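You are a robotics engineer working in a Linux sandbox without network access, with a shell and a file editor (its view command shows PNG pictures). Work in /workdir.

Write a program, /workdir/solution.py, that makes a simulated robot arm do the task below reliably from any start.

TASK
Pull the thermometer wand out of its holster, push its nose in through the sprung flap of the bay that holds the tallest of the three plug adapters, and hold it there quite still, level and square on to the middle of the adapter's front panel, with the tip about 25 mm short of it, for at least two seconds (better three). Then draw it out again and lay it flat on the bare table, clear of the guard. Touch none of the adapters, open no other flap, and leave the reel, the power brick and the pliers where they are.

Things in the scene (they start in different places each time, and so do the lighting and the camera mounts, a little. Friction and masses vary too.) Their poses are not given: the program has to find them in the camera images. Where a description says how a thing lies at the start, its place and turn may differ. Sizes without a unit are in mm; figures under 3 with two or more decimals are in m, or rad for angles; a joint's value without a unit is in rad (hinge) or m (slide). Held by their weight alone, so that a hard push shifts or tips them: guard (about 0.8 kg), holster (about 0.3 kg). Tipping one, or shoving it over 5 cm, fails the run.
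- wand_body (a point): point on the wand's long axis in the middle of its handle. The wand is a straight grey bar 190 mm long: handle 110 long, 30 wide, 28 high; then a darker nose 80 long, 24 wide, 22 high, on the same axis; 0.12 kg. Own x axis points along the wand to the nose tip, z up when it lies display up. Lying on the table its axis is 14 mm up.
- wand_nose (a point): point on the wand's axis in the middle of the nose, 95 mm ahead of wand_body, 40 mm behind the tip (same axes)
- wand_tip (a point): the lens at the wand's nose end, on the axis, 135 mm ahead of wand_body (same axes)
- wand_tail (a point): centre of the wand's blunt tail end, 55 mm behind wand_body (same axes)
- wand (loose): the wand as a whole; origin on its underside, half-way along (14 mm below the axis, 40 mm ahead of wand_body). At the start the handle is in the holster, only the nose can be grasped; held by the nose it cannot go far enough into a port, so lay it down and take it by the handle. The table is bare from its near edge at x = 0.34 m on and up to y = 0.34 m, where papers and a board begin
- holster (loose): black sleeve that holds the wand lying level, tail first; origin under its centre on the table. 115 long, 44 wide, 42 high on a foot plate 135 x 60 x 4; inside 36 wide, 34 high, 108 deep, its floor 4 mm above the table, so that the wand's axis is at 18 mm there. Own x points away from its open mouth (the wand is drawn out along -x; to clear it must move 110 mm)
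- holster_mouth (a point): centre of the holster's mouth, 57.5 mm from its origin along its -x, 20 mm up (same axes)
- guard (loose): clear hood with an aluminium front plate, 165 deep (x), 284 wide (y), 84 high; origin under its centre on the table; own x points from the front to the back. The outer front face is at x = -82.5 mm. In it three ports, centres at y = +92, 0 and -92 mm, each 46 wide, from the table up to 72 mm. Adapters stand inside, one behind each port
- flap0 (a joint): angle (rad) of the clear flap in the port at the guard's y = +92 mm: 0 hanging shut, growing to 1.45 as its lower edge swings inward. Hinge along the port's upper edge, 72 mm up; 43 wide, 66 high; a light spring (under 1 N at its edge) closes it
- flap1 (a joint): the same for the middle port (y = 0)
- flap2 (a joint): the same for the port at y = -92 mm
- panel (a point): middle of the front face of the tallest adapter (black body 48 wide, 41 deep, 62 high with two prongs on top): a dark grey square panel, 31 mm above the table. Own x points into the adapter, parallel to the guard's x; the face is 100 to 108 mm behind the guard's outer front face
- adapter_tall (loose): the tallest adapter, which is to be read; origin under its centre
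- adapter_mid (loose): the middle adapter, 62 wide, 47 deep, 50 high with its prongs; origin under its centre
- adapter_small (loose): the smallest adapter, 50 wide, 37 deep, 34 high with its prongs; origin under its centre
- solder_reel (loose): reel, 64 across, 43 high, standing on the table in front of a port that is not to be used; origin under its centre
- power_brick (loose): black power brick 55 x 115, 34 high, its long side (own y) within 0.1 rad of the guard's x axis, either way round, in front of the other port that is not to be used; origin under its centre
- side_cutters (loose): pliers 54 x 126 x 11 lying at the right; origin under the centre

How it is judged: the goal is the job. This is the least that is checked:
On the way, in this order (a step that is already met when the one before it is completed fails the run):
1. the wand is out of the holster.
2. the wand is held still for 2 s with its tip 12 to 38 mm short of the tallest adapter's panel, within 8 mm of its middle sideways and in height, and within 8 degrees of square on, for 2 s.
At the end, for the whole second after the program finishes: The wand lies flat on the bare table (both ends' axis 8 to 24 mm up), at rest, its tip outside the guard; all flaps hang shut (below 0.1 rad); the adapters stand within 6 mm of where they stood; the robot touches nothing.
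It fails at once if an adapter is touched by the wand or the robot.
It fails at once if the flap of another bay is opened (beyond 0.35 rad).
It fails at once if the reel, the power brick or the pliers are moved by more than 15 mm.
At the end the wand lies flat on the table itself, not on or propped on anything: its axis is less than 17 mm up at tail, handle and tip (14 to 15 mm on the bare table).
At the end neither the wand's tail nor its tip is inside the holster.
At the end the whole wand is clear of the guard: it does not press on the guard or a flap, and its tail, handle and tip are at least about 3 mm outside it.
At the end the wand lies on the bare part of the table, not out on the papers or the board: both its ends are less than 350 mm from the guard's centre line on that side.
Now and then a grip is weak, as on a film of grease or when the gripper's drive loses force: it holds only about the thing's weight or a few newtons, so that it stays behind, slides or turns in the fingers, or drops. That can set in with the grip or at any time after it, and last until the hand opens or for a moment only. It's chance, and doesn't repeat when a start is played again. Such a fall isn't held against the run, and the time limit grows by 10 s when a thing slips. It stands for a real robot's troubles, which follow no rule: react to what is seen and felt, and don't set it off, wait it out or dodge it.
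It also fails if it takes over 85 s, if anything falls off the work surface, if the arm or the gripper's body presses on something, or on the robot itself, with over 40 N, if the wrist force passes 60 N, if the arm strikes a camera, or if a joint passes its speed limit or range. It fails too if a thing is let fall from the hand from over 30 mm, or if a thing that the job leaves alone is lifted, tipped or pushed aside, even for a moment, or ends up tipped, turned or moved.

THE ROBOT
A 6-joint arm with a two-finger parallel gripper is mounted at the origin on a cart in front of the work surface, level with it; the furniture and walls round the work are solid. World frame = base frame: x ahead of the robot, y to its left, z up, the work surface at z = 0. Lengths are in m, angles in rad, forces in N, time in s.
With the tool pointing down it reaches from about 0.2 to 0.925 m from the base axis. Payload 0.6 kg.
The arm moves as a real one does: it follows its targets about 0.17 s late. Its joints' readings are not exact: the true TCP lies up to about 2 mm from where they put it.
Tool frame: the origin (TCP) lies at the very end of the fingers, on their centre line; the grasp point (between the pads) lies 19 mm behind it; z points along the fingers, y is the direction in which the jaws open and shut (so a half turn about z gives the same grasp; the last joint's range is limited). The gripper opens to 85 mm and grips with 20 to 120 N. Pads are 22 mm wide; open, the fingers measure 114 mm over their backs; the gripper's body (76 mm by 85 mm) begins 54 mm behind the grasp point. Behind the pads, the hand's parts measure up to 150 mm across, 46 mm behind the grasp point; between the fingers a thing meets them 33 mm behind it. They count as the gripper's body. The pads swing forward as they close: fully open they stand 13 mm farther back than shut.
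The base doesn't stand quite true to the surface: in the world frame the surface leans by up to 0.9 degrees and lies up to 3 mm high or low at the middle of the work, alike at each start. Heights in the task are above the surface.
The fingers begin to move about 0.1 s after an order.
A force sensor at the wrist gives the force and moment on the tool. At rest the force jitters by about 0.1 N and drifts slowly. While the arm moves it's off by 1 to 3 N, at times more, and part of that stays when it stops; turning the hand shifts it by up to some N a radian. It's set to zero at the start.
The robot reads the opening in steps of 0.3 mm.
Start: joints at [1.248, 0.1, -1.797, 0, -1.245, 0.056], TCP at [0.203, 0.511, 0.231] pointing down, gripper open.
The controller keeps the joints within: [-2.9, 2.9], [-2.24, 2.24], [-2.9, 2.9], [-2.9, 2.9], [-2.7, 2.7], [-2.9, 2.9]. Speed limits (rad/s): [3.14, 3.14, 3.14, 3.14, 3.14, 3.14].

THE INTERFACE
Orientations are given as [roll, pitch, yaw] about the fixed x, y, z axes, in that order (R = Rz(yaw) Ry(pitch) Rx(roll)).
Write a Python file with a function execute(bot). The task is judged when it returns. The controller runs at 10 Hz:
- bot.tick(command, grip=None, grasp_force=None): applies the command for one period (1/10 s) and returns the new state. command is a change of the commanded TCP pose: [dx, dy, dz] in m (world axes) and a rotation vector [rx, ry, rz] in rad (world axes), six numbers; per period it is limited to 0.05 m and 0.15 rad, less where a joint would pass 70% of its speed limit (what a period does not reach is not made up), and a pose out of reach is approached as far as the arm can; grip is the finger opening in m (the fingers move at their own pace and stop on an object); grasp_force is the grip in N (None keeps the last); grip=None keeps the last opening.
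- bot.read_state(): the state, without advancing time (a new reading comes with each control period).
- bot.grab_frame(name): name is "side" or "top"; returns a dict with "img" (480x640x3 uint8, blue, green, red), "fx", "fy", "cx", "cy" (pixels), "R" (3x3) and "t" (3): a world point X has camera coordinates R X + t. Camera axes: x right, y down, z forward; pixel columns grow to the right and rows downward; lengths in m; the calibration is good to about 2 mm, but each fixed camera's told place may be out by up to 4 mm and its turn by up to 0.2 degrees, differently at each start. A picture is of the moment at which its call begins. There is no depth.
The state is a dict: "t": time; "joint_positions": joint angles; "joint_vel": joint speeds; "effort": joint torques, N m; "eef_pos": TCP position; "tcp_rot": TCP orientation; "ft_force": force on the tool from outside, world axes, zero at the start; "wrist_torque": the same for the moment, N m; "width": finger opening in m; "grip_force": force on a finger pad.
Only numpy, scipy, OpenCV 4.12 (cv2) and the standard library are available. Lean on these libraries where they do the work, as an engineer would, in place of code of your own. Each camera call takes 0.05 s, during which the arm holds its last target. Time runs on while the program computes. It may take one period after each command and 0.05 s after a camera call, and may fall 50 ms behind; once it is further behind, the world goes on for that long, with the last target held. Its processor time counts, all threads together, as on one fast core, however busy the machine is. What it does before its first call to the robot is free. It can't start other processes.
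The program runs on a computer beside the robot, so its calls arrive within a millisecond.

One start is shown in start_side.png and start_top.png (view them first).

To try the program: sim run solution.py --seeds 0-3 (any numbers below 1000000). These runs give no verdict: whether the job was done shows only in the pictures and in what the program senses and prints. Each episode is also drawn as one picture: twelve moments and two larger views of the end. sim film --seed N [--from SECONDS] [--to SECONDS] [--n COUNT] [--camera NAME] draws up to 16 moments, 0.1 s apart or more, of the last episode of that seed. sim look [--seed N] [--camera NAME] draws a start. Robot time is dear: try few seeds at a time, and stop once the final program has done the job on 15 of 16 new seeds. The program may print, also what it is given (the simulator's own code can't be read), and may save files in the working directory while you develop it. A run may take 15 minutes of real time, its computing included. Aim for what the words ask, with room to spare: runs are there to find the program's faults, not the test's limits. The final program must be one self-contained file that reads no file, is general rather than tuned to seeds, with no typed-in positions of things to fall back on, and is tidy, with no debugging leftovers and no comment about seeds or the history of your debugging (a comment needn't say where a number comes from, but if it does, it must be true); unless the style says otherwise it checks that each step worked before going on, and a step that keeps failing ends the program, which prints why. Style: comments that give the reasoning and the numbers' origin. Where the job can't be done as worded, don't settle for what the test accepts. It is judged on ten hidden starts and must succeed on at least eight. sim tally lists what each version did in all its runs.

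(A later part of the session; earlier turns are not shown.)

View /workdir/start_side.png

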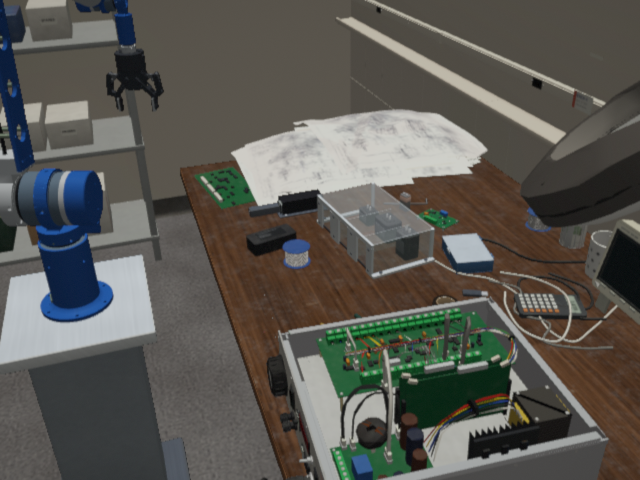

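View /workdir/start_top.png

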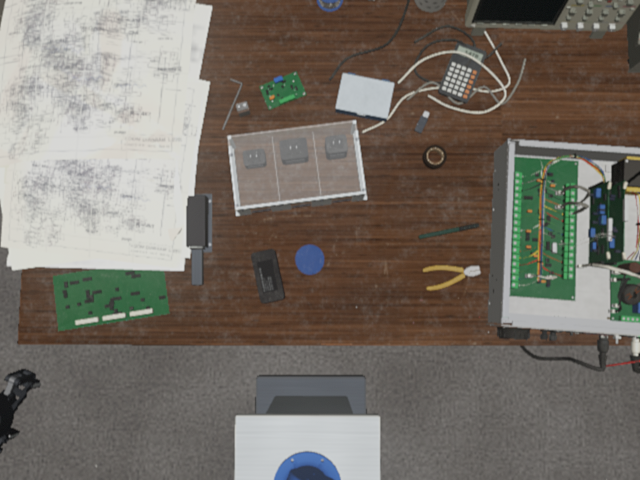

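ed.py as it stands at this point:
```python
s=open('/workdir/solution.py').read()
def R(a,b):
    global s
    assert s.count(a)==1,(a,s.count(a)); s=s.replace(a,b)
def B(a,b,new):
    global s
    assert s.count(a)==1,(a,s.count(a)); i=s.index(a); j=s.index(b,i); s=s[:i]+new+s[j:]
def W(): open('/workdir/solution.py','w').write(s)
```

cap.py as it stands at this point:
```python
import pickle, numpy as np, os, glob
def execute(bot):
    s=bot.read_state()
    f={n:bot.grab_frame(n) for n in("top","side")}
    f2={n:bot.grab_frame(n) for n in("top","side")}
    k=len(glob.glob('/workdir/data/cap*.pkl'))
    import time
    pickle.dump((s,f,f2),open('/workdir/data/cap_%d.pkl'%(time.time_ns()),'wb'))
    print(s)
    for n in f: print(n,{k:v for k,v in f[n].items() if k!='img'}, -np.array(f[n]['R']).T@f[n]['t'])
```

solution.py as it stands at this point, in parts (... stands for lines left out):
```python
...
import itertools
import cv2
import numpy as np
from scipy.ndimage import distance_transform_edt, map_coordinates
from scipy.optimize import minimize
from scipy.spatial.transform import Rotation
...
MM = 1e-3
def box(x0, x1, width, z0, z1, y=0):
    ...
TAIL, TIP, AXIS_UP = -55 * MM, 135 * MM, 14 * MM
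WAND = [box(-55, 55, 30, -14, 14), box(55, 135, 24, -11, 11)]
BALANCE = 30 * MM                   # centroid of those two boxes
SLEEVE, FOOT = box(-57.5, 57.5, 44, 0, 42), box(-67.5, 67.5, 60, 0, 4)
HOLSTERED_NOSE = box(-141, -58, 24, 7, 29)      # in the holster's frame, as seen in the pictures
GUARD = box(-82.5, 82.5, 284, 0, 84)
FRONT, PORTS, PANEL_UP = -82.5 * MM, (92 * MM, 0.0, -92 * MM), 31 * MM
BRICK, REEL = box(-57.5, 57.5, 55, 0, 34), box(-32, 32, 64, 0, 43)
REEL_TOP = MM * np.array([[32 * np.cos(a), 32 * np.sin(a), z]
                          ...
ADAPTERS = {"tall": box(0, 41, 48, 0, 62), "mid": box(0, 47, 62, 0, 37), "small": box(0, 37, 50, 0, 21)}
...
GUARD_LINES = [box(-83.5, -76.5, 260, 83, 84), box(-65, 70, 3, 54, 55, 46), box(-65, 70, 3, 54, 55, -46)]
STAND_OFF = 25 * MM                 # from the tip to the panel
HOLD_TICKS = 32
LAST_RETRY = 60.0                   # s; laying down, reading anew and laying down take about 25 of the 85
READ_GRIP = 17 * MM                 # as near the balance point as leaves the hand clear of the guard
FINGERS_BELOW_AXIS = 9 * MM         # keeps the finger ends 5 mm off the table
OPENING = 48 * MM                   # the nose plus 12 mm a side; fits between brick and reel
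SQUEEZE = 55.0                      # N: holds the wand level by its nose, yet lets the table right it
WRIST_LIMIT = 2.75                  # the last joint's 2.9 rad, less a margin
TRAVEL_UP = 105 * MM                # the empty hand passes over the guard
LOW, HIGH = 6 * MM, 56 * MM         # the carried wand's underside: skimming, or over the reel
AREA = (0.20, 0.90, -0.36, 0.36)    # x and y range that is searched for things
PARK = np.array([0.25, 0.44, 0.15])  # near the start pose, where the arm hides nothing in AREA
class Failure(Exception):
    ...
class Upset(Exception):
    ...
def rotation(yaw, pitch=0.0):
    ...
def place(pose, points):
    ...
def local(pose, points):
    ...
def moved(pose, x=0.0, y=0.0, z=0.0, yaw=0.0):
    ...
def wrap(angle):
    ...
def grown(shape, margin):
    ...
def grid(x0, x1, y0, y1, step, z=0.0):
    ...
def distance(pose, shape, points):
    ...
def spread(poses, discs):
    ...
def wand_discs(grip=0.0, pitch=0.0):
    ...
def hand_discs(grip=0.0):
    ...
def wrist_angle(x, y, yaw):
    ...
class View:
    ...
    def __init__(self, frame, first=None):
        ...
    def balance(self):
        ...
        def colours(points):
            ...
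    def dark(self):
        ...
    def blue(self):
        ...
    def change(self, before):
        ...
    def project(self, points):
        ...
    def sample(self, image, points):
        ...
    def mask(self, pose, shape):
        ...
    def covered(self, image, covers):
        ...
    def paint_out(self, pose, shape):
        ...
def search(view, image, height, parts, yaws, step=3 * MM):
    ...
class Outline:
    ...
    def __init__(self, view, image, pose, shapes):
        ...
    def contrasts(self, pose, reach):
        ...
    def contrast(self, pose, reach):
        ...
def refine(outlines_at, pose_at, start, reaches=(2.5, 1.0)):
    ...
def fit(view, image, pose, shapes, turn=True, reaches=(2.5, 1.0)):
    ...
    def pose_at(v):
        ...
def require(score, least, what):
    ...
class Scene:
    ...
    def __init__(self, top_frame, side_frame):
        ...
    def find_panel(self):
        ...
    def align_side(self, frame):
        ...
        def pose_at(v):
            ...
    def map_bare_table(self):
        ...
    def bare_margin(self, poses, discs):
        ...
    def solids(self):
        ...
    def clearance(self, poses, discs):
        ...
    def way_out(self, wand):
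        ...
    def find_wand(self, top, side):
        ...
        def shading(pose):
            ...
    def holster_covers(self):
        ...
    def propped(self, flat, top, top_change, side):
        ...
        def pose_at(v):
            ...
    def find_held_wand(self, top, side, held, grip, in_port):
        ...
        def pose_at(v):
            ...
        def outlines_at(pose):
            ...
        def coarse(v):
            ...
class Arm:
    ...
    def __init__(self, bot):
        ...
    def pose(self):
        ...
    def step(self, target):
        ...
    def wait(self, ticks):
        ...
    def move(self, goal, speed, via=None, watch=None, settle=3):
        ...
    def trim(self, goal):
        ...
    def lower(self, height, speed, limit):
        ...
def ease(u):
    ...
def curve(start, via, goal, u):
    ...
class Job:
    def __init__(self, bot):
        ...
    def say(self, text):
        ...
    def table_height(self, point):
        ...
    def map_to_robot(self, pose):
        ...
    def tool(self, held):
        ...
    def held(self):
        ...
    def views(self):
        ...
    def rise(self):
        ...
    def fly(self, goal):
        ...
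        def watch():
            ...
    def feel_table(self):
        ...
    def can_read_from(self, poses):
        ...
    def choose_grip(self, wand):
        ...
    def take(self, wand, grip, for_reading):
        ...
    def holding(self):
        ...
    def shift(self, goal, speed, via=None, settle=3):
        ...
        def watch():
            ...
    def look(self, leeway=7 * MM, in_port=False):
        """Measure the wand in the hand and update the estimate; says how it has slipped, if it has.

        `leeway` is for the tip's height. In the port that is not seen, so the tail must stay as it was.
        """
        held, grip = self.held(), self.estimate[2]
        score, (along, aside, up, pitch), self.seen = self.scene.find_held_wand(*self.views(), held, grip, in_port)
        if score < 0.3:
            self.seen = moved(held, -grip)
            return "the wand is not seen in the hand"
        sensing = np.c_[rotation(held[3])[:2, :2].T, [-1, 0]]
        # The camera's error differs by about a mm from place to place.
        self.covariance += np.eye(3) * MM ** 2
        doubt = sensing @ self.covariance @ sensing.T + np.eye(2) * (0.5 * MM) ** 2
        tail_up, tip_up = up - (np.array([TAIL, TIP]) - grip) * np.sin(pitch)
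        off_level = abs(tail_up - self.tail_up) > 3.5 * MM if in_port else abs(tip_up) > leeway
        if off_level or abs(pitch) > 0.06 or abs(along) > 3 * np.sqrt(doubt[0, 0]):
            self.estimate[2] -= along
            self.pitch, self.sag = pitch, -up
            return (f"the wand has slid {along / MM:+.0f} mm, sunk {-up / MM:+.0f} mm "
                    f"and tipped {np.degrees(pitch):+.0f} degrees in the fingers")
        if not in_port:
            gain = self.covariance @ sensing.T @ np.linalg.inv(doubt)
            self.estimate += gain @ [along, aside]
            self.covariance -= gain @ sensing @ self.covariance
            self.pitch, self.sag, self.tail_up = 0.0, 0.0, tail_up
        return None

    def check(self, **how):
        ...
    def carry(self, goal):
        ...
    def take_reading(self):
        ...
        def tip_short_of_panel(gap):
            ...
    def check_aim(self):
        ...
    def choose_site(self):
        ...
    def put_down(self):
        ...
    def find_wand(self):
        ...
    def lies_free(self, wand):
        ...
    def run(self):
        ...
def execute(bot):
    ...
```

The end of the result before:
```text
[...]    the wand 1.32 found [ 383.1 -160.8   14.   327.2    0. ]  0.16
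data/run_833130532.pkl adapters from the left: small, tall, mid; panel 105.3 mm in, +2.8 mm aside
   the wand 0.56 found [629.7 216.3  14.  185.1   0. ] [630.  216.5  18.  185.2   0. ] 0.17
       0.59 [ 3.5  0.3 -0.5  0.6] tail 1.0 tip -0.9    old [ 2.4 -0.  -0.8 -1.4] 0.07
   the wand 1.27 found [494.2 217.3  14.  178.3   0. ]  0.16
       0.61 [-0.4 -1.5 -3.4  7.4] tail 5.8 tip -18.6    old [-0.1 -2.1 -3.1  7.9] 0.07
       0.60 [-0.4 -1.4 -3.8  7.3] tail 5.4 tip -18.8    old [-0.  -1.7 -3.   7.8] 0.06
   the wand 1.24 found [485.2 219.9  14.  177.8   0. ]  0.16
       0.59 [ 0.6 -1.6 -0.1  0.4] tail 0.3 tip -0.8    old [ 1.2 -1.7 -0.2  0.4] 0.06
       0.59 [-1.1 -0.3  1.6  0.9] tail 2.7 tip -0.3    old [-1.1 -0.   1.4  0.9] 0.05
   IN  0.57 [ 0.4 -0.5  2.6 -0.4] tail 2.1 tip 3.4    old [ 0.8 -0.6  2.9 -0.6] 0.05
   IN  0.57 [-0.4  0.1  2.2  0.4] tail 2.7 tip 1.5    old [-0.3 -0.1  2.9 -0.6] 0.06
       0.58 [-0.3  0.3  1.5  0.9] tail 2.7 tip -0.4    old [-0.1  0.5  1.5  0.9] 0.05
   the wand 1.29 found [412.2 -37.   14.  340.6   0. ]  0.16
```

```bash
cd /workdir; python3 - <<'E'
import pickle,numpy as np
np.set_printoptions(precision=2,suppress=True,linewidth=200)
L=pickle.load(open('data/run_566613501.pkl','rb'))
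for s in L['ticks']:
    if 30<=s['t']<=33.3 or 36<s['t']<38.3 or 52.3<s['t']<52.8: print('%.1f'%s['t'],s['eef_pos']*1e3,np.degrees(s['tcp_rot']),s['ft_force'],s['wrist_torque'],'%.1f %.1f'%(s['width']*1e3,s['grip_force']))
E
```

```text
30.0 [ 381.78 -138.73   25.52] [-179.97    0.08   -6.97] [-1.65  1.54 -1.52] [-0.01  0.01  0.02] 28.9 56.6
30.1 [ 382.47 -138.91   25.2 ] [-179.99   -0.04   -6.96] [-1.41  1.43 -1.14] [-0.01 -0.    0.02] 28.9 56.6
30.3 [ 382.78 -139.02   25.16] [-179.99   -0.1    -6.97] [-1.58  1.25 -1.12] [-0.01  0.    0.02] 28.9 56.6
30.4 [ 383.59 -139.17   24.86] [-179.99   -0.07   -7.  ] [-1.74  1.5  -1.4 ] [-0.01  0.02  0.02] 28.9 56.6
30.5 [ 386.26 -139.58   24.95] [180.    -0.11  -7.01] [-1.27  1.73 -1.27] [-0.02 -0.01  0.02] 28.9 56.6
30.6 [ 387.78 -139.68   24.96] [180.    -0.11  -6.99] [-1.36  1.55 -1.57] [-0.01  0.    0.02] 28.9 56.6
30.7 [ 388.62 -139.62   24.9 ] [-180.     -0.08   -6.98] [-1.51  1.32 -1.34] [-0.01  0.02  0.02] 28.9 56.6
30.8 [ 390.84 -139.82   24.93] [-180.     -0.07   -6.97] [-1.91  1.39 -1.16] [-0.01  0.02  0.02] 28.9 56.6
30.9 [ 394.81 -140.25   25.01] [-180.     -0.08   -6.96] [-1.45  1.26 -1.61] [-0.01  0.02  0.02] 28.9 56.6
31.0 [ 400.31 -140.9    25.02] [-180.     -0.08   -6.96] [-1.44  1.16 -1.23] [-0.    0.02  0.03] 28.9 56.6
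31.1 [ 407.15 -141.75   25.07] [-180.     -0.09   -6.96] [-1.31  1.98 -1.43] [-0.01  0.02  0.02] 28.9 56.6
31.2 [ 414.96 -142.69   25.05] [-180.     -0.08   -6.95] [-1.3   1.41 -1.68] [-0.01  0.01  0.02] 28.9 56.6
31.3 [ 423.39 -143.7    24.99] [-180.     -0.05   -6.95] [-1.67  1.23 -1.22] [0.   0.09 0.02] 28.9 56.6
31.4 [ 432.41 -144.77   24.91] [-179.99   -0.04   -6.95] [-2.17  1.1  -1.9 ] [0.   0.13 0.02] 28.9 56.6
31.5 [ 441.87 -145.96   24.92] [-179.99   -0.04   -6.95] [-2.52  1.76 -1.15] [0.01 0.15 0.02] 28.9 56.6
31.6 [ 451.42 -147.1    24.94] [-179.99   -0.05   -6.95] [-2.13  1.48 -1.42] [0.01 0.14 0.02] 28.9 56.6
31.7 [ 460.75 -148.26   25.02] [-180.     -0.07   -6.95] [-1.91  1.83 -1.35] [-0.    0.12  0.01] 28.9 56.6
31.8 [ 469.49 -149.34   25.04] [-180.     -0.07   -6.95] [-2.05  1.53 -1.42] [0.   0.1  0.03] 28.9 56.6
31.9 [ 477.48 -150.31   25.12] [-180.     -0.08   -6.96] [-1.73  1.36 -2.07] [0.   0.09 0.02] 28.9 56.6
32.0 [ 484.41 -151.14   25.14] [-180.     -0.1    -6.95] [-1.17  1.85 -1.84] [-0.01  0.06  0.02] 28.9 56.6
32.1 [ 489.91 -151.82   25.13] [-180.     -0.09   -6.95] [-1.32  1.51 -1.31] [-0.01  0.06  0.02] 28.9 56.6
32.2 [ 493.84 -152.29   25.14] [-180.     -0.09   -6.95] [-1.74  1.08 -1.55] [-0.01  0.05  0.02] 28.9 56.6
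32.3 [ 495.97 -152.55   25.12] [-180.     -0.08   -6.95] [-1.37  1.14 -2.04] [-0.01  0.05  0.02] 28.9 56.6
32.4 [ 496.72 -152.64   25.14] [-180.     -0.08   -6.96] [-1.59  1.19 -2.02] [-0.    0.07  0.02] 28.9 56.6
32.5 [ 496.87 -152.65   25.16] [-180.     -0.08   -6.96] [-1.64  1.35 -1.95] [-0.    0.07  0.02] 28.9 56.6
32.6 [ 496.99 -152.67   25.19] [-180.     -0.08   -6.96] [-1.72  1.34 -1.8 ] [-0.01  0.06  0.02] 28.9 56.6
32.7 [ 496.98 -152.66   24.84] [-179.99   -0.05   -6.95] [-1.78  1.27 -2.01] [0.   0.07 0.03] 28.9 56.6
32.8 [ 497.11 -152.69   24.53] [-179.99   -0.06   -6.92] [-1.59  1.35 -1.93] [-0.01  0.07  0.02] 28.9 56.6
32.9 [ 497.19 -152.76   24.46] [-179.99   -0.06   -6.91] [-1.51  1.51 -1.88] [0.01 0.06 0.03] 28.9 56.6
33.1 [ 497.21 -153.05   24.46] [-179.99   -0.08   -6.93] [-1.63  1.51 -1.96] [0.01 0.05 0.04] 28.9 56.6
33.2 [ 497.18 -153.18   24.45] [-180.     -0.08   -6.94] [-1.55  1.55 -1.89] [0.   0.05 0.02] 28.9 56.6
36.0 [ 497.13 -153.36   24.44] [-180.     -0.08   -6.95] [-1.5   1.46 -1.92] [0.01 0.06 0.01] 28.9 56.6
36.1 [ 497.16 -153.36   24.46] [-180.     -0.08   -6.96] [-1.52  1.37 -1.88] [-0.    0.06  0.01] 28.9 56.6
36.2 [ 497.17 -153.38   24.45] [-180.     -0.08   -6.95] [-1.54  1.49 -1.95] [-0.    0.06  0.01] 28.9 56.6
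36.4 [ 497.14 -153.36   24.44] [-180.     -0.08   -6.95] [-1.58  1.49 -1.94] [0.   0.06 0.02] 28.9 56.6
36.5 [ 496.75 -153.35   24.32] [-180.     -0.1    -6.96] [-0.81  1.46 -1.94] [-0.    0.01  0.02] 28.9 56.6
36.6 [ 493.43 -152.86   24.14] [-180.     -0.07   -6.95] [-0.86  1.06 -2.19] [-0.01  0.02  0.02] 28.9 56.6
36.7 [ 487.57 -151.99   24.17] [-179.99   -0.06   -6.96] [-0.86  1.3  -1.97] [-0.01  0.03  0.02] 28.9 56.6
36.8 [ 479.83 -150.83   24.38] [-179.99   -0.06   -6.95] [-0.85 -0.06 -2.17] [-0.    0.04  0.01] 28.9 56.6
36.9 [ 470.4  -149.48   24.55] [-180.     -0.06   -6.95] [-1.36  0.87 -2.08] [-0.    0.08  0.02] 28.9 56.6
37.0 [ 459.83 -147.97   24.67] [-180.     -0.06   -6.95] [-1.56  0.87 -2.57] [-0.    0.09  0.03] 28.9 56.6
37.1 [ 448.61 -146.33   24.79] [-179.99   -0.07   -6.96] [-1.41  1.1  -2.21] [-0.    0.1   0.01] 28.9 56.6
37.2 [ 437.17 -144.67   24.89] [-180.     -0.08   -6.95] [-1.74  1.27 -1.33] [-0.    0.09  0.02] 28.9 56.6
37.3 [ 426.03 -143.09   25.01] [180.    -0.1   -6.95] [-1.42  1.67 -1.34] [-0.    0.04  0.02] 28.9 56.6
37.4 [ 415.57 -141.6    25.13] [180.    -0.11  -6.96] [-1.31  1.52 -0.99] [-0.    0.02  0.01] 28.9 56.6
37.5 [ 406.1  -140.2    25.15] [180.    -0.11  -6.95] [-1.98  1.12 -1.57] [-0.01  0.02  0.01] 28.9 56.6
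37.6 [ 398.26 -139.07   25.1 ] [180.    -0.1   -6.96] [-1.18  1.64 -1.25] [-0.01  0.03  0.02] 28.9 56.6
37.7 [ 392.53 -138.21   25.06] [-180.     -0.09   -6.96] [-1.67  1.2  -1.53] [-0.01  0.04  0.02] 28.9 56.6
37.8 [ 389.47 -137.77   25.1 ] [-180.     -0.1    -6.96] [-1.69  1.52 -1.59] [-0.    0.03  0.02] 28.9 56.6
37.9 [ 388.39 -137.63   25.07] [180.    -0.1   -6.95] [-1.49  1.33 -1.27] [-0.01  0.01  0.01] 28.9 56.6
38.0 [ 388.1  -137.61   24.99] [180.    -0.09  -6.95] [-1.55  1.37 -1.3 ] [-0.    0.01  0.02] 28.9 56.6
38.1 [ 387.94 -137.56   24.93] [-180.     -0.08   -6.95] [-1.41  1.34 -1.39] [-0.01  0.    0.02] 28.9 56.6
38.2 [ 387.82 -137.52   24.91] [-180.     -0.08   -6.95] [-1.52  1.38 -1.35] [-0.01  0.01  0.02] 28.9 56.6
52.4 [ 491.63 -152.15   25.16] [-179.99   -0.08   -6.97] [-1.57  1.43 -1.77] [0.   0.08 0.03] 28.9 56.8
52.5 [ 491.65 -152.16   24.85] [-179.98   -0.05   -6.95] [-1.6   1.41 -1.87] [-0.01  0.08  0.02] 28.9 56.8
52.5 [ 491.77 -152.19   24.55] [-179.99   -0.05   -6.91] [-1.62  1.48 -2.01] [-0.01  0.08  0.02] 28.9 56.8
52.6 [ 491.82 -152.31   24.45] [-179.99   -0.06   -6.91] [-1.43  1.65 -2.07] [0.01 0.07 0.03] 28.9 56.8
```

```bash
cd /workdir; rm data/run_*; sed -i 's/if off_level or abs(pitch) > 0.06 or/if off_level or abs(pitch) > 0.08 or/' solution.py
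cat > fault.py <<'E'

_tick=Spy.tick; FS={'t':None}
def ftick(s,cmd,grip=None,grasp_force=None):
    if LOG['ticks'] and grip==0.0 and JOB.touches[1:]:
        st=LOG['ticks'][-1]; sc=JOB.scene; p=st['eef_pos']
        if FS['t'] is None and st['grip_force']>30 and WHEN(st,sc,p): FS['t']=st['t']; FS['w']=st['width']; print('      FAULT at %.1f'%st['t'])
        if FS['t'] is not None and st['t']-FS['t']<DUR: grip=FS['w']+GAP
    return _tick(s,cmd,grip=grip,grasp_force=grasp_force)
Spy.tick=ftick
E
mk(){ cat solution.py hooks.py fault.py > $1; echo "DUR,GAP=$2,$3
WHEN=lambda st,sc,p: $4" >> $1; }
declare -f mk > mk.sh
mk fa.py 1.0 0.01 "local(sc.holster,p)[0]<-.125 and not JOB.reading"
mk fb.py 0.3 0.0012 "JOB.reading and abs(p[1]-sc.brick[1])<.07 and p[2]>.05"
mk fc.py 0.6 0.01 "JOB.reading and local(sc.port,p)[0]>-.04 and abs(local(sc.port,p)[1])<.01"
(sim run fa.py --seeds 2; sim run fb.py --seeds 3; sim run fc.py --seeds 4) | grep -v "peaks\|printed"
```

```text
seed 2: ran (51.86 s, 1.06 s of it while the program computed)
    /workdir/data/run_132480606.pkl
    adapters from the left: small, tall, mid; panel 105.2 mm in, +0.6 mm aside
      9.3 s  table at +1.7 and +0.7 mm
      9.3 s  taking the wand 43 mm from its tip
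          FAULT at 13.0
          look 14.0 0.41 [-23.7  -1.8 -10.2   2.5] tipup -12.1 tailup -3.7 est [ 0.  0. 92.] F 0
     14.0 s  the wand has slid -24 mm, sunk +10 mm and tipped +3 degrees in the fingers
          found [512.4 179.5  14.  186.9   0. ] clear -35 bare -15 holster [-0.3 -0.1  0.   0.2  0. ]
     18.4 s  taking the wand 108 mm from its tip
          look 23.9 0.68 [ 1.1 -0.8  1.6  3.3] tipup -4.7 tailup 6.4 est [ 0.  0. 27.] F 55
          found [462.5 147.3  14.  146.7   0. ] clear 12 bare 12 holster [-1.2  0.1  0.  -0.1  0. ]
     29.3 s  taking the wand 118 mm from its tip
          look 33.4 0.47 [ 0.2 -1.4  1.8  0.9] tipup 0.0 tailup 3.0 est [-0.6  0.8 17. ] F 57
          look 38.0 0.71 [3.  0.1 1.2 0.6] tipup -0.1 tailup 2.0 est [ 1.2  1.2 15.5] F 57
          look 40.7 0.67 [ 0.3 -0.3  2.3  0.3] tipup 1.6 tailup 2.7 est [ 2.7  1.  14. ] F 57
     40.7 s  tip 24.5 mm short of the panel, -0.3 mm aside
          look 44.0 0.66 [ 0.4 -0.3  1.6  0.9] tipup -0.4 tailup 2.7 est [ 2.7  1.  14. ] F 57
     44.0 s  tip 24.4 mm short of the panel, -0.4 mm aside
          look 45.8 0.71 [ 0.  -0.   1.2  0.5] tipup 0.2 tailup 1.7 est [ 2.7  1.  14. ] F 57
          look 45.8 0.71 [0.  0.  1.2 0.4] tipup 0.2 tailup 1.7 est [ 2.7  1.  14. ] F 57
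          found [410.8 -15.9  14.  348.2   0. ] clear 41 bare 46 holster [-1.1  0.1  0.  -0.1  0. ]
     50.3 s  done: the adapter is read and the wand lies on the bare table
seed 2 drawn, picture: /workdir/pics/film_26_2.png
1 run
seed 3: ran (52.21 s, 1.31 s of it while the program computed)
    /workdir/data/run_755688765.pkl
    adapters from the left: small, mid, tall; panel 105.9 mm in, -0.0 mm aside
     10.1 s  table at +2.6 and +0.3 mm
     10.1 s  taking the wand 43 mm from its tip
          look 14.8 0.60 [-0.4  0.9 -6.1  0.1] tipup -6.2 tailup -5.7 est [ 0.  0. 92.] F 57
          found [476.5 185.7  14.  174.3   0. ] clear 18 bare 18 holster [-0.6 -0.2  0.   0.4  0. ]
     19.9 s  taking the wand 118 mm from its tip
          look 24.3 0.70 [-0.5  2.8 -1.9  0.6] tipup -3.1 tailup -1.2 est [ 0.3 -0.8 17. ] F 57
          FAULT at 27.1
     27.3 s  the grip has faltered (0 N)
          look 27.6 0.25 [-44.2   1.4  -4.4   6.2] tipup -16.7 tailup 3.9 est [-3.9 -2.9 21.4] F 0
     27.6 s  the wand is not seen in the hand
     28.0 s  the wand has left the fingers
          found [366.  114.2  14.   27.7   0. ] clear 36 bare 11 holster [-0.6 -0.2  0.   0.4  0. ]
     30.2 s  taking the wand 118 mm from its tip
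          look 34.2 0.68 [ 0.8 -2.  -0.8  0.9] tipup -2.7 tailup 0.3 est [-3.9 -2.9 17. ] F 56
          look 37.8 0.64 [ 0.8 -0.2  2.5  0.5] tipup 1.5 tailup 3.2 est [-0.7 -3.3 18.8] F 56
          look 40.5 0.58 [ 0.7 -0.2  1.1  2.1] tipup -3.2 tailup 3.8 est [-0.5 -3.5 18.3] F 56
     40.5 s  tip 24.1 mm short of the panel, +0.4 mm aside
          look 43.8 0.58 [ 0.8 -0.3  1.9  1.3] tipup -0.7 tailup 3.5 est [-0.5 -3.5 18.3] F 56
     43.8 s  tip 24.0 mm short of the panel, -0.4 mm aside
          look 45.6 0.64 [-0.   0.   2.5  0.5] tipup 1.5 tailup 3.1 est [-0.5 -3.5 18.3] F 56
          look 45.6 0.64 [-0.1  0.1  2.4  0.5] tipup 1.5 tailup 3.1 est [-0.5 -3.5 18.3] F 56
          found [ 401.  -172.3   14.   347.4    0. ] clear 17 bare 16 holster [-0.6 -0.2  0.   0.4  0. ]
     50.7 s  done: the adapter is read and the wand lies on the bare table
seed 3 drawn, picture: /workdir/pics/film_27_3.png
1 run
seed 4: ran (62.07 s, 1.37 s of it while the program computed)
    /workdir/data/run_324613999.pkl
    adapters from the left: tall, small, mid; panel 106.1 mm in, -1.0 mm aside
      8.8 s  table at +1.4 and +0.5 mm
      8.8 s  taking the wand 43 mm from its tip
          look 13.6 0.51 [ 3.5 -0.8  0.2 -0.4] tipup 0.5 tailup -0.7 est [ 0.  0. 92.] F 56
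          found [476.2 158.8  14.  164.7   0. ] clear 26 bare 29 holster [ 0.1  0.   0.  -0.2  0. ]
     18.8 s  taking the wand 118 mm from its tip
          look 23.0 0.55 [ 1.2 -2.  -0.8 -0.4] tipup 0.1 tailup -1.4 est [-1.7  0.4 17. ] F 57
          look 27.4 0.66 [-10.3   1.    0.2   0.6] tipup -1.1 tailup 0.9 est [ 0.9  1.7 13.8] F 57
          FAULT at 29.6
     31.4 s  the grip has faltered (0 N)
          look 31.8 0.63 [ 28.1   3.  -18.6  -0.7] tipup -17.2 tailup -19.4 est [-4.1  3.2 18.9] F 55
     31.8 s  the wand has slid +28 mm, sunk +19 mm and tipped -1 degrees in the fingers
          found [446.5  60.7  14.  355.5   0. ] clear -6 bare -2 holster [-0.   0.   0.  -0.2  0. ]
     34.8 s  taking the wand 118 mm from its tip
          look 39.1 0.65 [-1.1 -0.  -1.3  0.2] tipup -1.7 tailup -1.1 est [-4.1  3.2 17. ] F 57
          found [422.   65.3  14.  355.2   0. ] clear 19 bare 22 holster [ 0.   0.   0.  -0.1  0. ]
     43.0 s  taking the wand 118 mm from its tip
          look 47.3 0.66 [-1.   0.4  0.1 -0.1] tipup 0.3 tailup 0.0 est [-4.6  3.2 17. ] F 56
          look 48.7 0.65 [-0.3  0.   0.1 -0.2] tipup 0.4 tailup -0.1 est [-5.   3.5 17.4] F 56
          look 51.4 0.60 [ 0.7 -0.8  1.  -0.3] tipup 1.6 tailup 0.6 est [-5.1  3.5 17.6] F 56
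     51.4 s  tip 24.1 mm short of the panel, -0.8 mm aside
          look 54.7 0.60 [ 0.4 -0.9  1.9 -1. ] tipup 4.0 tailup 0.6 est [-5.1  3.5 17.6] F 56
     54.7 s  tip 24.3 mm short of the panel, -0.9 mm aside
          look 56.5 0.66 [ 0.   0.   0.1 -0.1] tipup 0.5 tailup -0.0 est [-5.1  3.5 17.6] F 56
          look 56.5 0.66 [-0.1  0.  -0.1 -0.2] tipup 0.3 tailup -0.3 est [-5.1  3.6 17.6] F 56
          found [419.8  63.9  14.  354.    0. ] clear 21 bare 23 holster [ 0.1  0.1  0.  -0.1  0. ]
     60.5 s  done: the adapter is read and the wand lies on the bare table
seed 4 drawn, picture: /workdir/pics/film_28_4.png
1 run
```

```bash
cd /workdir; cat > e3.py <<'E'
import ed; from ed import R,B,W
R('''        if for_reading:
            self.arm.trim(self.tool(held))
''','''        self.arm.trim(self.tool(held))
''')
R('if self.pitch and a[2] > LOW + drop:','if not self.reading and a[2] > LOW + drop:')
W()
E
python3 e3.py; . ./mk.sh
mk fa.py 0.8 0.01 "JOB.reading and abs(p[1]-sc.brick[1])<.005 and p[2]>.05"
mk fb.py 0.15 0.0009 "JOB.reading and abs(p[1]-sc.brick[1])<.02 and p[2]>.05"
(sim run fa.py --seeds 7; sim run fb.py --seeds 3) | grep -v "printed"
sim run cap.py --seeds 100-129 | tail -1
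cat > mock.py <<'E'
import pickle,glob,numpy as np,solution as S,io,contextlib,sys
from scipy.spatial.transform import Rotation as Ro
np.set_printoptions(precision=0,suppress=True,linewidth=200)
class Bot:
    def __init__(s,st,f): s.st=dict(st); s.f=f; s.job=None; s.log=[]; s.g=.085
    def read_state(s): return s.st
    def grab_frame(s,n): return s.f[n]
    def tick(s,c,grip=None,grasp_force=None):
        st=dict(s.st); st['t']+=.1; p=st['eef_pos']+c[:3]; st['eef_pos']=p
        st['tcp_rot']=(Ro.from_rotvec(c[3:])*Ro.from_euler('xyz',st['tcp_rot'])).as_euler('xyz')
        st['ft_force']=np.array([0,0,max(0,-p[2])*1e4]); j=s.job
        hold=grip==0 and len(j.touches)==2 and p[2]<.2 and (st['width']>.02)
        st['width']=.028 if hold else grip; st['grip_force']=55*hold; s.st=st
        j.arm.state=st; h=j.held()
        d=S.hand_discs() if not hold else np.r_[S.hand_discs(),S.wand_discs(j.estimate[2])]
        if hold: s.wand=S.moved(h,-j.estimate[2])
        free=not hold or j.scene.way_out(s.wand) is None and S.distance(j.scene.guard,S.GUARD,S.place(s.wand,[S.TIP,0,0]))>.008 and p[2]>.0
        s.log.append((j.scene.clearance(h[:4],d if free else S.hand_discs()),abs(S.wrist_angle(p[0],p[1],j.arm.target[3])),hold,j.reading,p[2],S.place(s.wand,[S.BALANCE,0,0])[0] if hold else 1,np.linalg.norm(c[:3]),np.linalg.norm(c[3:]),st['t']))
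        return st
sc_={}
r0=S.require
def rq(s,l,w): sc_.setdefault(w,[]).append(s); r0(s,l,w)
S.require=rq
S.Job.views=lambda s:(0,0)
S.Scene.find_held_wand=lambda s,a,b,h,g,i:(1,np.zeros(4),S.moved(h,-g))
for k,fn in enumerate(sorted(glob.glob('data/cap*.pkl'))):
    st,f,_=pickle.load(open(fn,'rb')); b=Bot(st,f); laid=[]
    def fw(s,a,c): w=b.wand.copy(); w[2]=.014; laid.append(w); return w
    S.Scene.find_wand=fw; o=io.StringIO()
    try:
        with contextlib.redirect_stdout(o): b.job=S.Job(b); b.job.run()
    except S.Failure as e: print(k,'FAIL',e,o.getvalue()); continue
    L=np.array(b.log,float); sc=b.job.scene; H=L[:,2]>0
    print(k,o.getvalue().split('\n')[0][24:],'| t %.0f'%b.st['t'],'clr empty %.0f held %.0f (t%.0f)'%(1e3*L[~H,0].min(),1e3*L[H,0].min(),L[H,8][L[H,0].argmin()]),'wrist %.2f'%L[:,1].max(),'nosez %.0f'%(1e3*L[H&(L[:,8]<19),4].max()),'com %.0f'%(1e3*L[:,5].min()),'rate %.3f %.2f'%(L[:,6].max(),L[:,7].max()),len(laid),'bare',np.array([1e3*sc.bare_margin(w[:4],S.wand_discs()) for w in laid]),'edge %.0f'%(sc.edge*1e3),'hol',sc.holster[[0,1,3]]*[1e3,1e3,57])
print({w:(round(min(v),2),round(max(v),2)) for w,v in sc_.items()})
E
OMP_NUM_THREADS=1 python3 mock.py
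```

```text
seed 7: ran (62.4 s, 1.5 s of it while the program computed)
  peaks (forces smoothed over 0.04 s; joint_speed as a share of its limit): {'wrist_N': 11.55, 'joint_speed': 0.54}
    /workdir/data/run_728965402.pkl
    adapters from the left: small, mid, tall; panel 104.6 mm in, -0.6 mm aside
     10.1 s  table at +2.3 and +0.2 mm
     10.1 s  taking the wand 43 mm from its tip
          look 15.2 0.61 [ 0.9  1.2 -1.6 -0. ] tipup -1.6 tailup -1.6 est [ 0.  0. 92.] F 57
          found [471.5 211.2  14.  162.7   0. ] clear 20 bare 22 holster [ 0.2 -0.   0.  -0.2  0. ]
     20.1 s  taking the wand 118 mm from its tip
          look 24.4 0.58 [-0.4  0.8 -0.5  0.4] tipup -1.3 tailup 0.0 est [-0.5 -1.2 17. ] F 56
          FAULT at 27.1
     27.3 s  the grip has faltered (0 N)
          look 27.6 0.26 [-14.6   2.6 -31.9 -22.4] tipup 13.6 tailup -60.7 est [-1.8 -1.5 18.5] F 0
     27.6 s  the wand is not seen in the hand
          look 28.2 0.27 [-16.8   2.1 -27.8 -26.1] tipup 25.3 tailup -61.2 est [-1.8 -1.5 18.5] F 0
     28.4 s  the wand has left the fingers
          found [389.5  -5.8  27.1  29.6  -9.7] clear -21 bare -15 holster [ 0.2 -0.   0.  -0.2  0. ]
     30.8 s  taking the wand 118 mm from its tip
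          look 35.0 0.60 [ 0.5 -0.   0.2 -9.5] tipup 19.8 tailup -11.8 est [-1.8 -1.5 17. ] F 53
     35.0 s  the wand has slid +0 mm, sunk -0 mm and tipped -10 degrees in the fingers
          look 36.0 0.64 [ -0.    0.3  -0.5 -10.2] tipup 20.5 tailup -13.2 est [-1.8 -1.5 16.5] F 53
          found [ 398.4 -102.6   14.    15.4    0. ] clear 19 bare 22 holster [ 0.2  0.   0.  -0.2  0. ]
     42.0 s  taking the wand 118 mm from its tip
          look 46.7 0.63 [0.1 0.4 1.1 0.3] tipup 0.5 tailup 1.5 est [-1.8 -1.5 17. ] F 56
          look 48.4 0.60 [ 0.  -0.4  1.   0.5] tipup 0.1 tailup 1.6 est [-2.1 -1.2 16.6] F 56
          look 51.0 0.48 [ 0.5  0.6  1.4 -0. ] tipup 1.5 tailup 1.4 est [-2.5 -1.5 16.3] F 56
     51.0 s  tip 24.3 mm short of the panel, +1.2 mm aside
          look 54.4 0.47 [ 0.5  0.1  1.9 -0.4] tipup 2.7 tailup 1.4 est [-2.5 -1.5 16.3] F 56
     54.4 s  tip 24.3 mm short of the panel, +0.1 mm aside
          look 56.1 0.59 [-0.4 -0.2  1.1  0.4] tipup 0.3 tailup 1.7 est [-2.5 -1.5 16.3] F 56
          look 56.1 0.60 [-0.1  0.   1.3  0.6] tipup 0.1 tailup 2.0 est [-2.8 -1.7 16.4] F 56
          found [ 402.1 -119.2   14.   356.2    0. ] clear 41 bare 42 holster [ 0.2 -0.   0.  -0.2  0. ]
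     60.9 s  done: the adapter is read and the wand lies on the bare table
seed 7 drawn, picture: /workdir/pics/film_29_7.png
1 run
seed 3: ran (56.09 s, 1.19 s of it while the program computed)
  peaks (forces smoothed over 0.04 s; joint_speed as a share of its limit): {'wrist_N': 10.36, 'joint_speed': 0.55}
    /workdir/data/run_667962284.pkl
    adapters from the left: small, mid, tall; panel 105.9 mm in, -0.0 mm aside
     10.1 s  table at +2.6 and +0.3 mm
     10.1 s  taking the wand 43 mm from its tip
          look 15.2 0.58 [-0.7  0.3 -4.5  0.1] tipup -4.5 tailup -4.3 est [ 0.  0. 92.] F 57
          found [477.  185.9  14.  175.1   0. ] clear 17 bare 17 holster [-0.6 -0.4  0.   0.5  0. ]
     20.3 s  taking the wand 118 mm from its tip
          look 24.5 0.70 [-0.8  3.3 -2.1  0.3] tipup -2.7 tailup -1.7 est [ 0.3 -0.2 17. ] F 57
          FAULT at 27.8
     28.0 s  the grip has faltered (9 N)
          look 28.3 0.70 [ 7.6 -2.2 -0.4  0.5] tipup -1.5 tailup 0.3 est [-4.4 -2.7 22.2] F 56
          look 28.9 0.69 [ 0.4 -0.1 -0.3  0.5] tipup -1.3 tailup 0.4 est [-0.3 -3.6 18.3] F 56
          found [396.2 118.8  14.   24.    0. ] clear 30 bare 30 holster [-0.6 -0.3  0.   0.5  0. ]
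     34.1 s  taking the wand 118 mm from its tip
          look 38.1 0.68 [ 1.2  0.4 -1.4  0.2] tipup -1.8 tailup -1.1 est [-0.1 -3.6 17. ] F 57
          look 41.7 0.62 [ 0.4 -0.9  1.6  0.3] tipup 0.9 tailup 2.1 est [ 0.2 -3.  16.4] F 57
          look 44.4 0.57 [1.2 0.1 0.2 2.1] tipup -4.2 tailup 2.9 est [ 0.1 -3.8 16. ] F 56
     44.4 s  tip 23.7 mm short of the panel, +0.7 mm aside
          look 47.7 0.58 [ 0.9 -0.5  1.1  1.3] tipup -1.5 tailup 2.7 est [ 0.1 -3.8 16. ] F 57
     47.7 s  tip 23.9 mm short of the panel, -0.6 mm aside
          look 49.5 0.62 [-0.1 -0.1  1.6  0.2] tipup 1.2 tailup 1.9 est [ 0.1 -3.8 16. ] F 57
          look 49.5 0.62 [0.1 0.1 1.6 0.3] tipup 1.0 tailup 1.9 est [ 0.1 -3.9 16. ] F 57
          found [ 401.  -173.3   14.   347.8    0. ] clear 17 bare 16 holster [-0.6 -0.4  0.   0.5  0. ]
     54.6 s  done: the adapter is read and the wand lies on the bare table
seed 3 drawn, picture: /workdir/pics/film_30_3.png
1 run
30 run
0 tall, small, mid; panel 104.0 mm in, -0.8 mm aside | t 37 clr empty 7 held -7 (t21) wrist 2.55 nosez 11 com 452 rate 0.045 0.14 2 bare [18. 27.] edge 300 hol [649. 167.   9.]
1 mid, tall, small; panel 106.8 mm in, +2.5 mm aside | t 39 clr empty 7 held 3 (t13) wrist 2.27 nosez 11 com 385 rate 0.045 0.14 2 bare [22. 21.] edge 306 hol [620. 235.  -6.]
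2 small, tall, mid; panel 105.2 mm in, +0.6 mm aside | t 39 clr empty 7 held 2 (t22) wrist 2.10 nosez 11 com 378 rate 0.044 0.14 2 bare [15. 44.] edge 306 hol [576. 185.   7.]
3 small, mid, tall; panel 105.9 mm in, -0.0 mm aside | t 41 clr empty 15 held 3 (t14) wrist 2.55 nosez 11 com 391 rate 0.045 0.14 2 bare [21. 16.] edge 304 hol [577. 252.   6.]
4 tall, small, mid; panel 106.1 mm in, -1.0 mm aside | t 37 clr empty 7 held 3 (t12) wrist 2.53 nosez 11 com 385 rate 0.044 0.14 2 bare [38. 25.] edge 300 hol [561. 238.  13.]
5 mid, tall, small; panel 103.6 mm in, +3.0 mm aside | t 39 clr empty 7 held 3 (t13) wrist 2.53 nosez 11 com 374 rate 0.044 0.14 2 bare [19. 15.] edge 304 hol [563. 216.   3.]
6 small, tall, mid; panel 106.9 mm in, -2.3 mm aside | t 38 clr empty 2 held -20 (t22) wrist 2.39 nosez 11 com 383 rate 0.044 0.14 2 bare [16. 25.] edge 302 hol [571. 153.   1.]
7 small, mid, tall; panel 104.6 mm in, -0.6 mm aside | t 39 clr empty 15 held 3 (t14) wrist 2.32 nosez 11 com 408 rate 0.045 0.14 2 bare [22. 41.] edge 302 hol [597. 255.  -4.]
8 FAIL the job is still not done after six grips adapters from the left: small, tall, mid; panel 102.7 mm in, -0.3 mm aside
  8.3 s  table at -0.7 and -0.7 mm
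  8.3 s  taking the wand 43 mm from its tip
 20.2 s  taking the wand 123 mm from its tip
 29.3 s  taking the wand 123 mm from its tip
 38.6 s  taking the wand 123 mm from its tip
 47.9 s  taking the wand 123 mm from its tip
 57.2 s  taking the wand 123 mm from its tip

9 tall, mid, small; panel 107.8 mm in, +2.2 mm aside | t 38 clr empty 16 held 3 (t13) wrist 2.26 nosez 11 com 354 rate 0.044 0.14 2 bare [36. 22.] edge 308 hol [527. 187.   2.]
10 small, tall, mid; panel 105.3 mm in, +2.8 mm aside | t 41 clr empty 11 held -2 (t22) wrist 2.55 nosez 11 com 439 rate 0.044 0.14 2 bare [19. 28.] edge 304 hol [636. 217.   5.]
11 mid, small, tall; panel 106.8 mm in, -2.4 mm aside | t 41 clr empty 7 held 3 (t13) wrist 2.61 nosez 11 com 368 rate 0.045 0.14 2 bare [28. 15.] edge 298 hol [545. 247.  12.]
12 tall, mid, small; panel 108.1 mm in, -2.5 mm aside | t 38 clr empty 16 held 3 (t12) wrist 2.58 nosez 11 com 382 rate 0.043 0.14 2 bare [18. 17.] edge 304 hol [620. 228.   2.]
13 small, tall, mid; panel 108.7 mm in, -2.2 mm aside | t 38 clr empty 2 held -46 (t21) wrist 2.20 nosez 11 com 358 rate 0.045 0.14 2 bare [24.  9.] edge 308 hol [532. 264.  -2.]
14 mid, tall, small; panel 106.5 mm in, -2.0 mm aside | t 39 clr empty 7 held 3 (t13) wrist 1.88 nosez 11 com 339 rate 0.045 0.14 2 bare [23. 23.] edge 302 hol [525. 173.  -2.]
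15 small, mid, tall; panel 106.9 mm in, -3.8 mm aside | t 40 clr empty 13 held 3 (t14) wrist 2.64 nosez 11 com 382 rate 0.044 0.14 2 bare [44. 26.] edge 304 hol [602. 156.  13.]
16 small, tall, mid; panel 106.4 mm in, +2.3 mm aside | t 38 clr empty 10 held -0 (t21) wrist 2.15 nosez 11 com 362 rate 0.045 0.14 2 bare [11. 26.] edge 298 hol [544. 263.  -0.]
17 mid, small, tall; panel 103.9 mm in, -1.8 mm aside | t 40 clr empty 7 held -4 (t22) wrist 2.58 nosez 11 com 390 rate 0.044 0.14 2 bare [20. 19.] edge 306 hol [615. 184.   5.]
18 small, tall, mid; panel 106.0 mm in, -3.0 mm aside | t 38 clr empty 7 held 1 (t21) wrist 2.32 nosez 11 com 353 rate 0.044 0.14 2 bare [11. 22.] edge 302 hol [536. 252.  -4.]
19 tall, mid, small; panel 104.9 mm in, -3.2 mm aside | t 38 clr empty 16 held 3 (t13) wrist 2.06 nosez 11 com 341 rate 0.044 0.14 2 bare [33. 24.] edge 300 hol [515. 193.  -5.]
20 tall, mid, small; panel 104.2 mm in, -3.0 mm aside | t 38 clr empty 15 held 3 (t12) wrist 2.57 nosez 11 com 430 rate 0.044 0.14 2 bare [16. 38.] edge 304 hol [638. 152.  -5.]
21 tall, mid, small; panel 106.6 mm in, -1.8 mm aside | t 38 clr empty 18 held 3 (t12) wrist 2.63 nosez 11 com 391 rate 0.043 0.14 2 bare [16. 18.] edge 304 hol [633. 216.   3.]
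22 small, tall, mid; panel 102.2 mm in, -0.5 mm aside | t 40 clr empty 7 held -14 (t22) wrist 1.83 nosez 11 com 351 rate 0.045 0.14 2 bare [20.  8.] edge 296 hol [534. 209.  -8.]
23 small, mid, tall; panel 103.0 mm in, -1.3 mm aside | t 41 clr empty 14 held 3 (t14) wrist 2.28 nosez 11 com 343 rate 0.045 0.14 2 bare [20. 16.] edge 302 hol [521. 217.   9.]
24 mid, small, tall; panel 106.3 mm in, -2.6 mm aside | t 40 clr empty 14 held 1 (t22) wrist 2.38 nosez 11 com 382 rate 0.045 0.14 2 bare [26. 26.] edge 306 hol [577. 195.  10.]
25 small, tall, mid; panel 105.3 mm in, +1.7 mm aside | t 38 clr empty 9 held 3 (t13) wrist 2.15 nosez 11 com 426 rate 0.043 0.14 2 bare [21. 15.] edge 306 hol [620. 254. -14.]
26 mid, tall, small; panel 108.4 mm in, -2.9 mm aside | t 39 clr empty 7 held 3 (t13) wrist 2.59 nosez 11 com 379 rate 0.043 0.14 2 bare [23. 17.] edge 298 hol [591. 147.  -1.]
27 small, mid, tall; panel 105.9 mm in, -2.9 mm aside | t 40 clr empty 15 held 3 (t14) wrist 2.54 nosez 11 com 369 rate 0.045 0.14 2 bare [17. 26.] edge 300 hol [625. 163.  -5.]
28 mid, small, tall; panel 106.9 mm in, -1.2 mm aside | t 40 clr empty 7 held 3 (t13) wrist 2.65 nosez 11 com 380 rate 0.044 0.14 2 bare [17. 27.] edge 304 hol [591. 156.   1.]
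29 tall, mid, small; panel 106.0 mm in, -0.7 mm aside | t 38 clr empty 15 held -44 (t21) wrist 2.47 nosez 11 com 371 rate 0.043 0.14 2 bare [27. 21.] edge 300 hol [550. 224.   9.]
30 small, mid, tall; panel 107.8 mm in, +2.3 mm aside | t 40 clr empty 16 held 3 (t14) wrist 2.63 nosez 11 com 397 rate 0.044 0.14 2 bare [18. 50.] edge 304 hol [623. 209.   3.]
31 tall, mid, small; panel 107.6 mm in, -2.6 mm aside | t 38 clr empty 15 held 3 (t12) wrist 2.52 nosez 11 com 375 rate 0.044 0.14 2 bare [22. 30.] edge 304 hol [574. 274.   6.]
32 FAIL no free place to lay the wand adapters from the left: small, tall, mid; panel 108.2 mm in, +0.6 mm aside
  8.4 s  table at -0.7 and -0.7 mm
  8.4 s  taking the wand 43 mm from its tip

33 small, mid, tall; panel 105.7 mm in, -2.8 mm aside | t 41 clr empty 11 held -0 (t22) wrist 2.50 nosez 11 com 392 rate 0.045 0.14 2 bare [14. 27.] edge 296 hol [590. 187.  -0.]
34 small, mid, tall; panel 108.3 mm in, -1.8 mm aside | t 41 clr empty 16 held -1 (t22) wrist 2.56 nosez 11 com 422 rate 0.045 0.14 2 bare [20. 24.] edge 300 hol [636. 185.   3.]
35 tall, small, mid; panel 104.1 mm in, +1.4 mm aside | t 37 clr empty 7 held -14 (t21) wrist 2.64 nosez 11 com 454 rate 0.044 0.14 2 bare [17. 25.] edge 306 hol [638. 230.  11.]
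36 mid, small, tall; panel 109.2 mm in, -2.1 mm aside | t 41 clr empty 7 held 3 (t14) wrist 2.61 nosez 11 com 369 rate 0.045 0.14 2 bare [15. 18.] edge 308 hol [547. 251.   9.]
37 small, mid, tall; panel 103.9 mm in, +1.1 mm aside | t 41 clr empty 17 held 3 (t13) wrist 2.59 nosez 11 com 382 rate 0.044 0.14 2 bare [24. 15.] edge 300 hol [575. 246.   7.]
38 mid, tall, small; panel 105.6 mm in, -2.8 mm aside | t 39 clr empty 7 held 3 (t14) wrist 1.83 nosez 11 com 374 rate 0.044 0.14 2 bare [16. 20.] edge 304 hol [574. 284.  -8.]
39 small, tall, mid; panel 104.3 mm in, -3.1 mm aside | t 39 clr empty 7 held -2 (t21) wrist 2.54 nosez 11 com 418 rate 0.044 0.14 2 bare [19. 26.] edge 304 hol [621. 198.   4.]
40 tall, mid, small; panel 102.3 mm in, +1.1 mm aside | t 38 clr empty 15 held -35 (t21) wrist 2.49 nosez 11 com 384 rate 0.044 0.14 2 bare [22. 22.] edge 302 hol [568. 213.  11.]
41 tall, small, mid; panel 107.6 mm in, +1.8 mm aside | t 37 clr empty 7 held -24 (t22) wrist 2.41 nosez 11 com 354 rate 0.044 0.14 2 bare [39. 26.] edge 302 hol [527. 181.  -3.]
{'the guard': (np.float32(0.62), np.float32(0.81)), 'the holster with the wand': (np.float32(0.49), np.float32(0.78)), 'the reel': (np.float32(0.78), np.float32(0.82)), 'the power brick': (np.float32(0.8), np.float32(0.9)), 'the reel from the side': (np.float64(0.89), np.float64(0.98))}
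```

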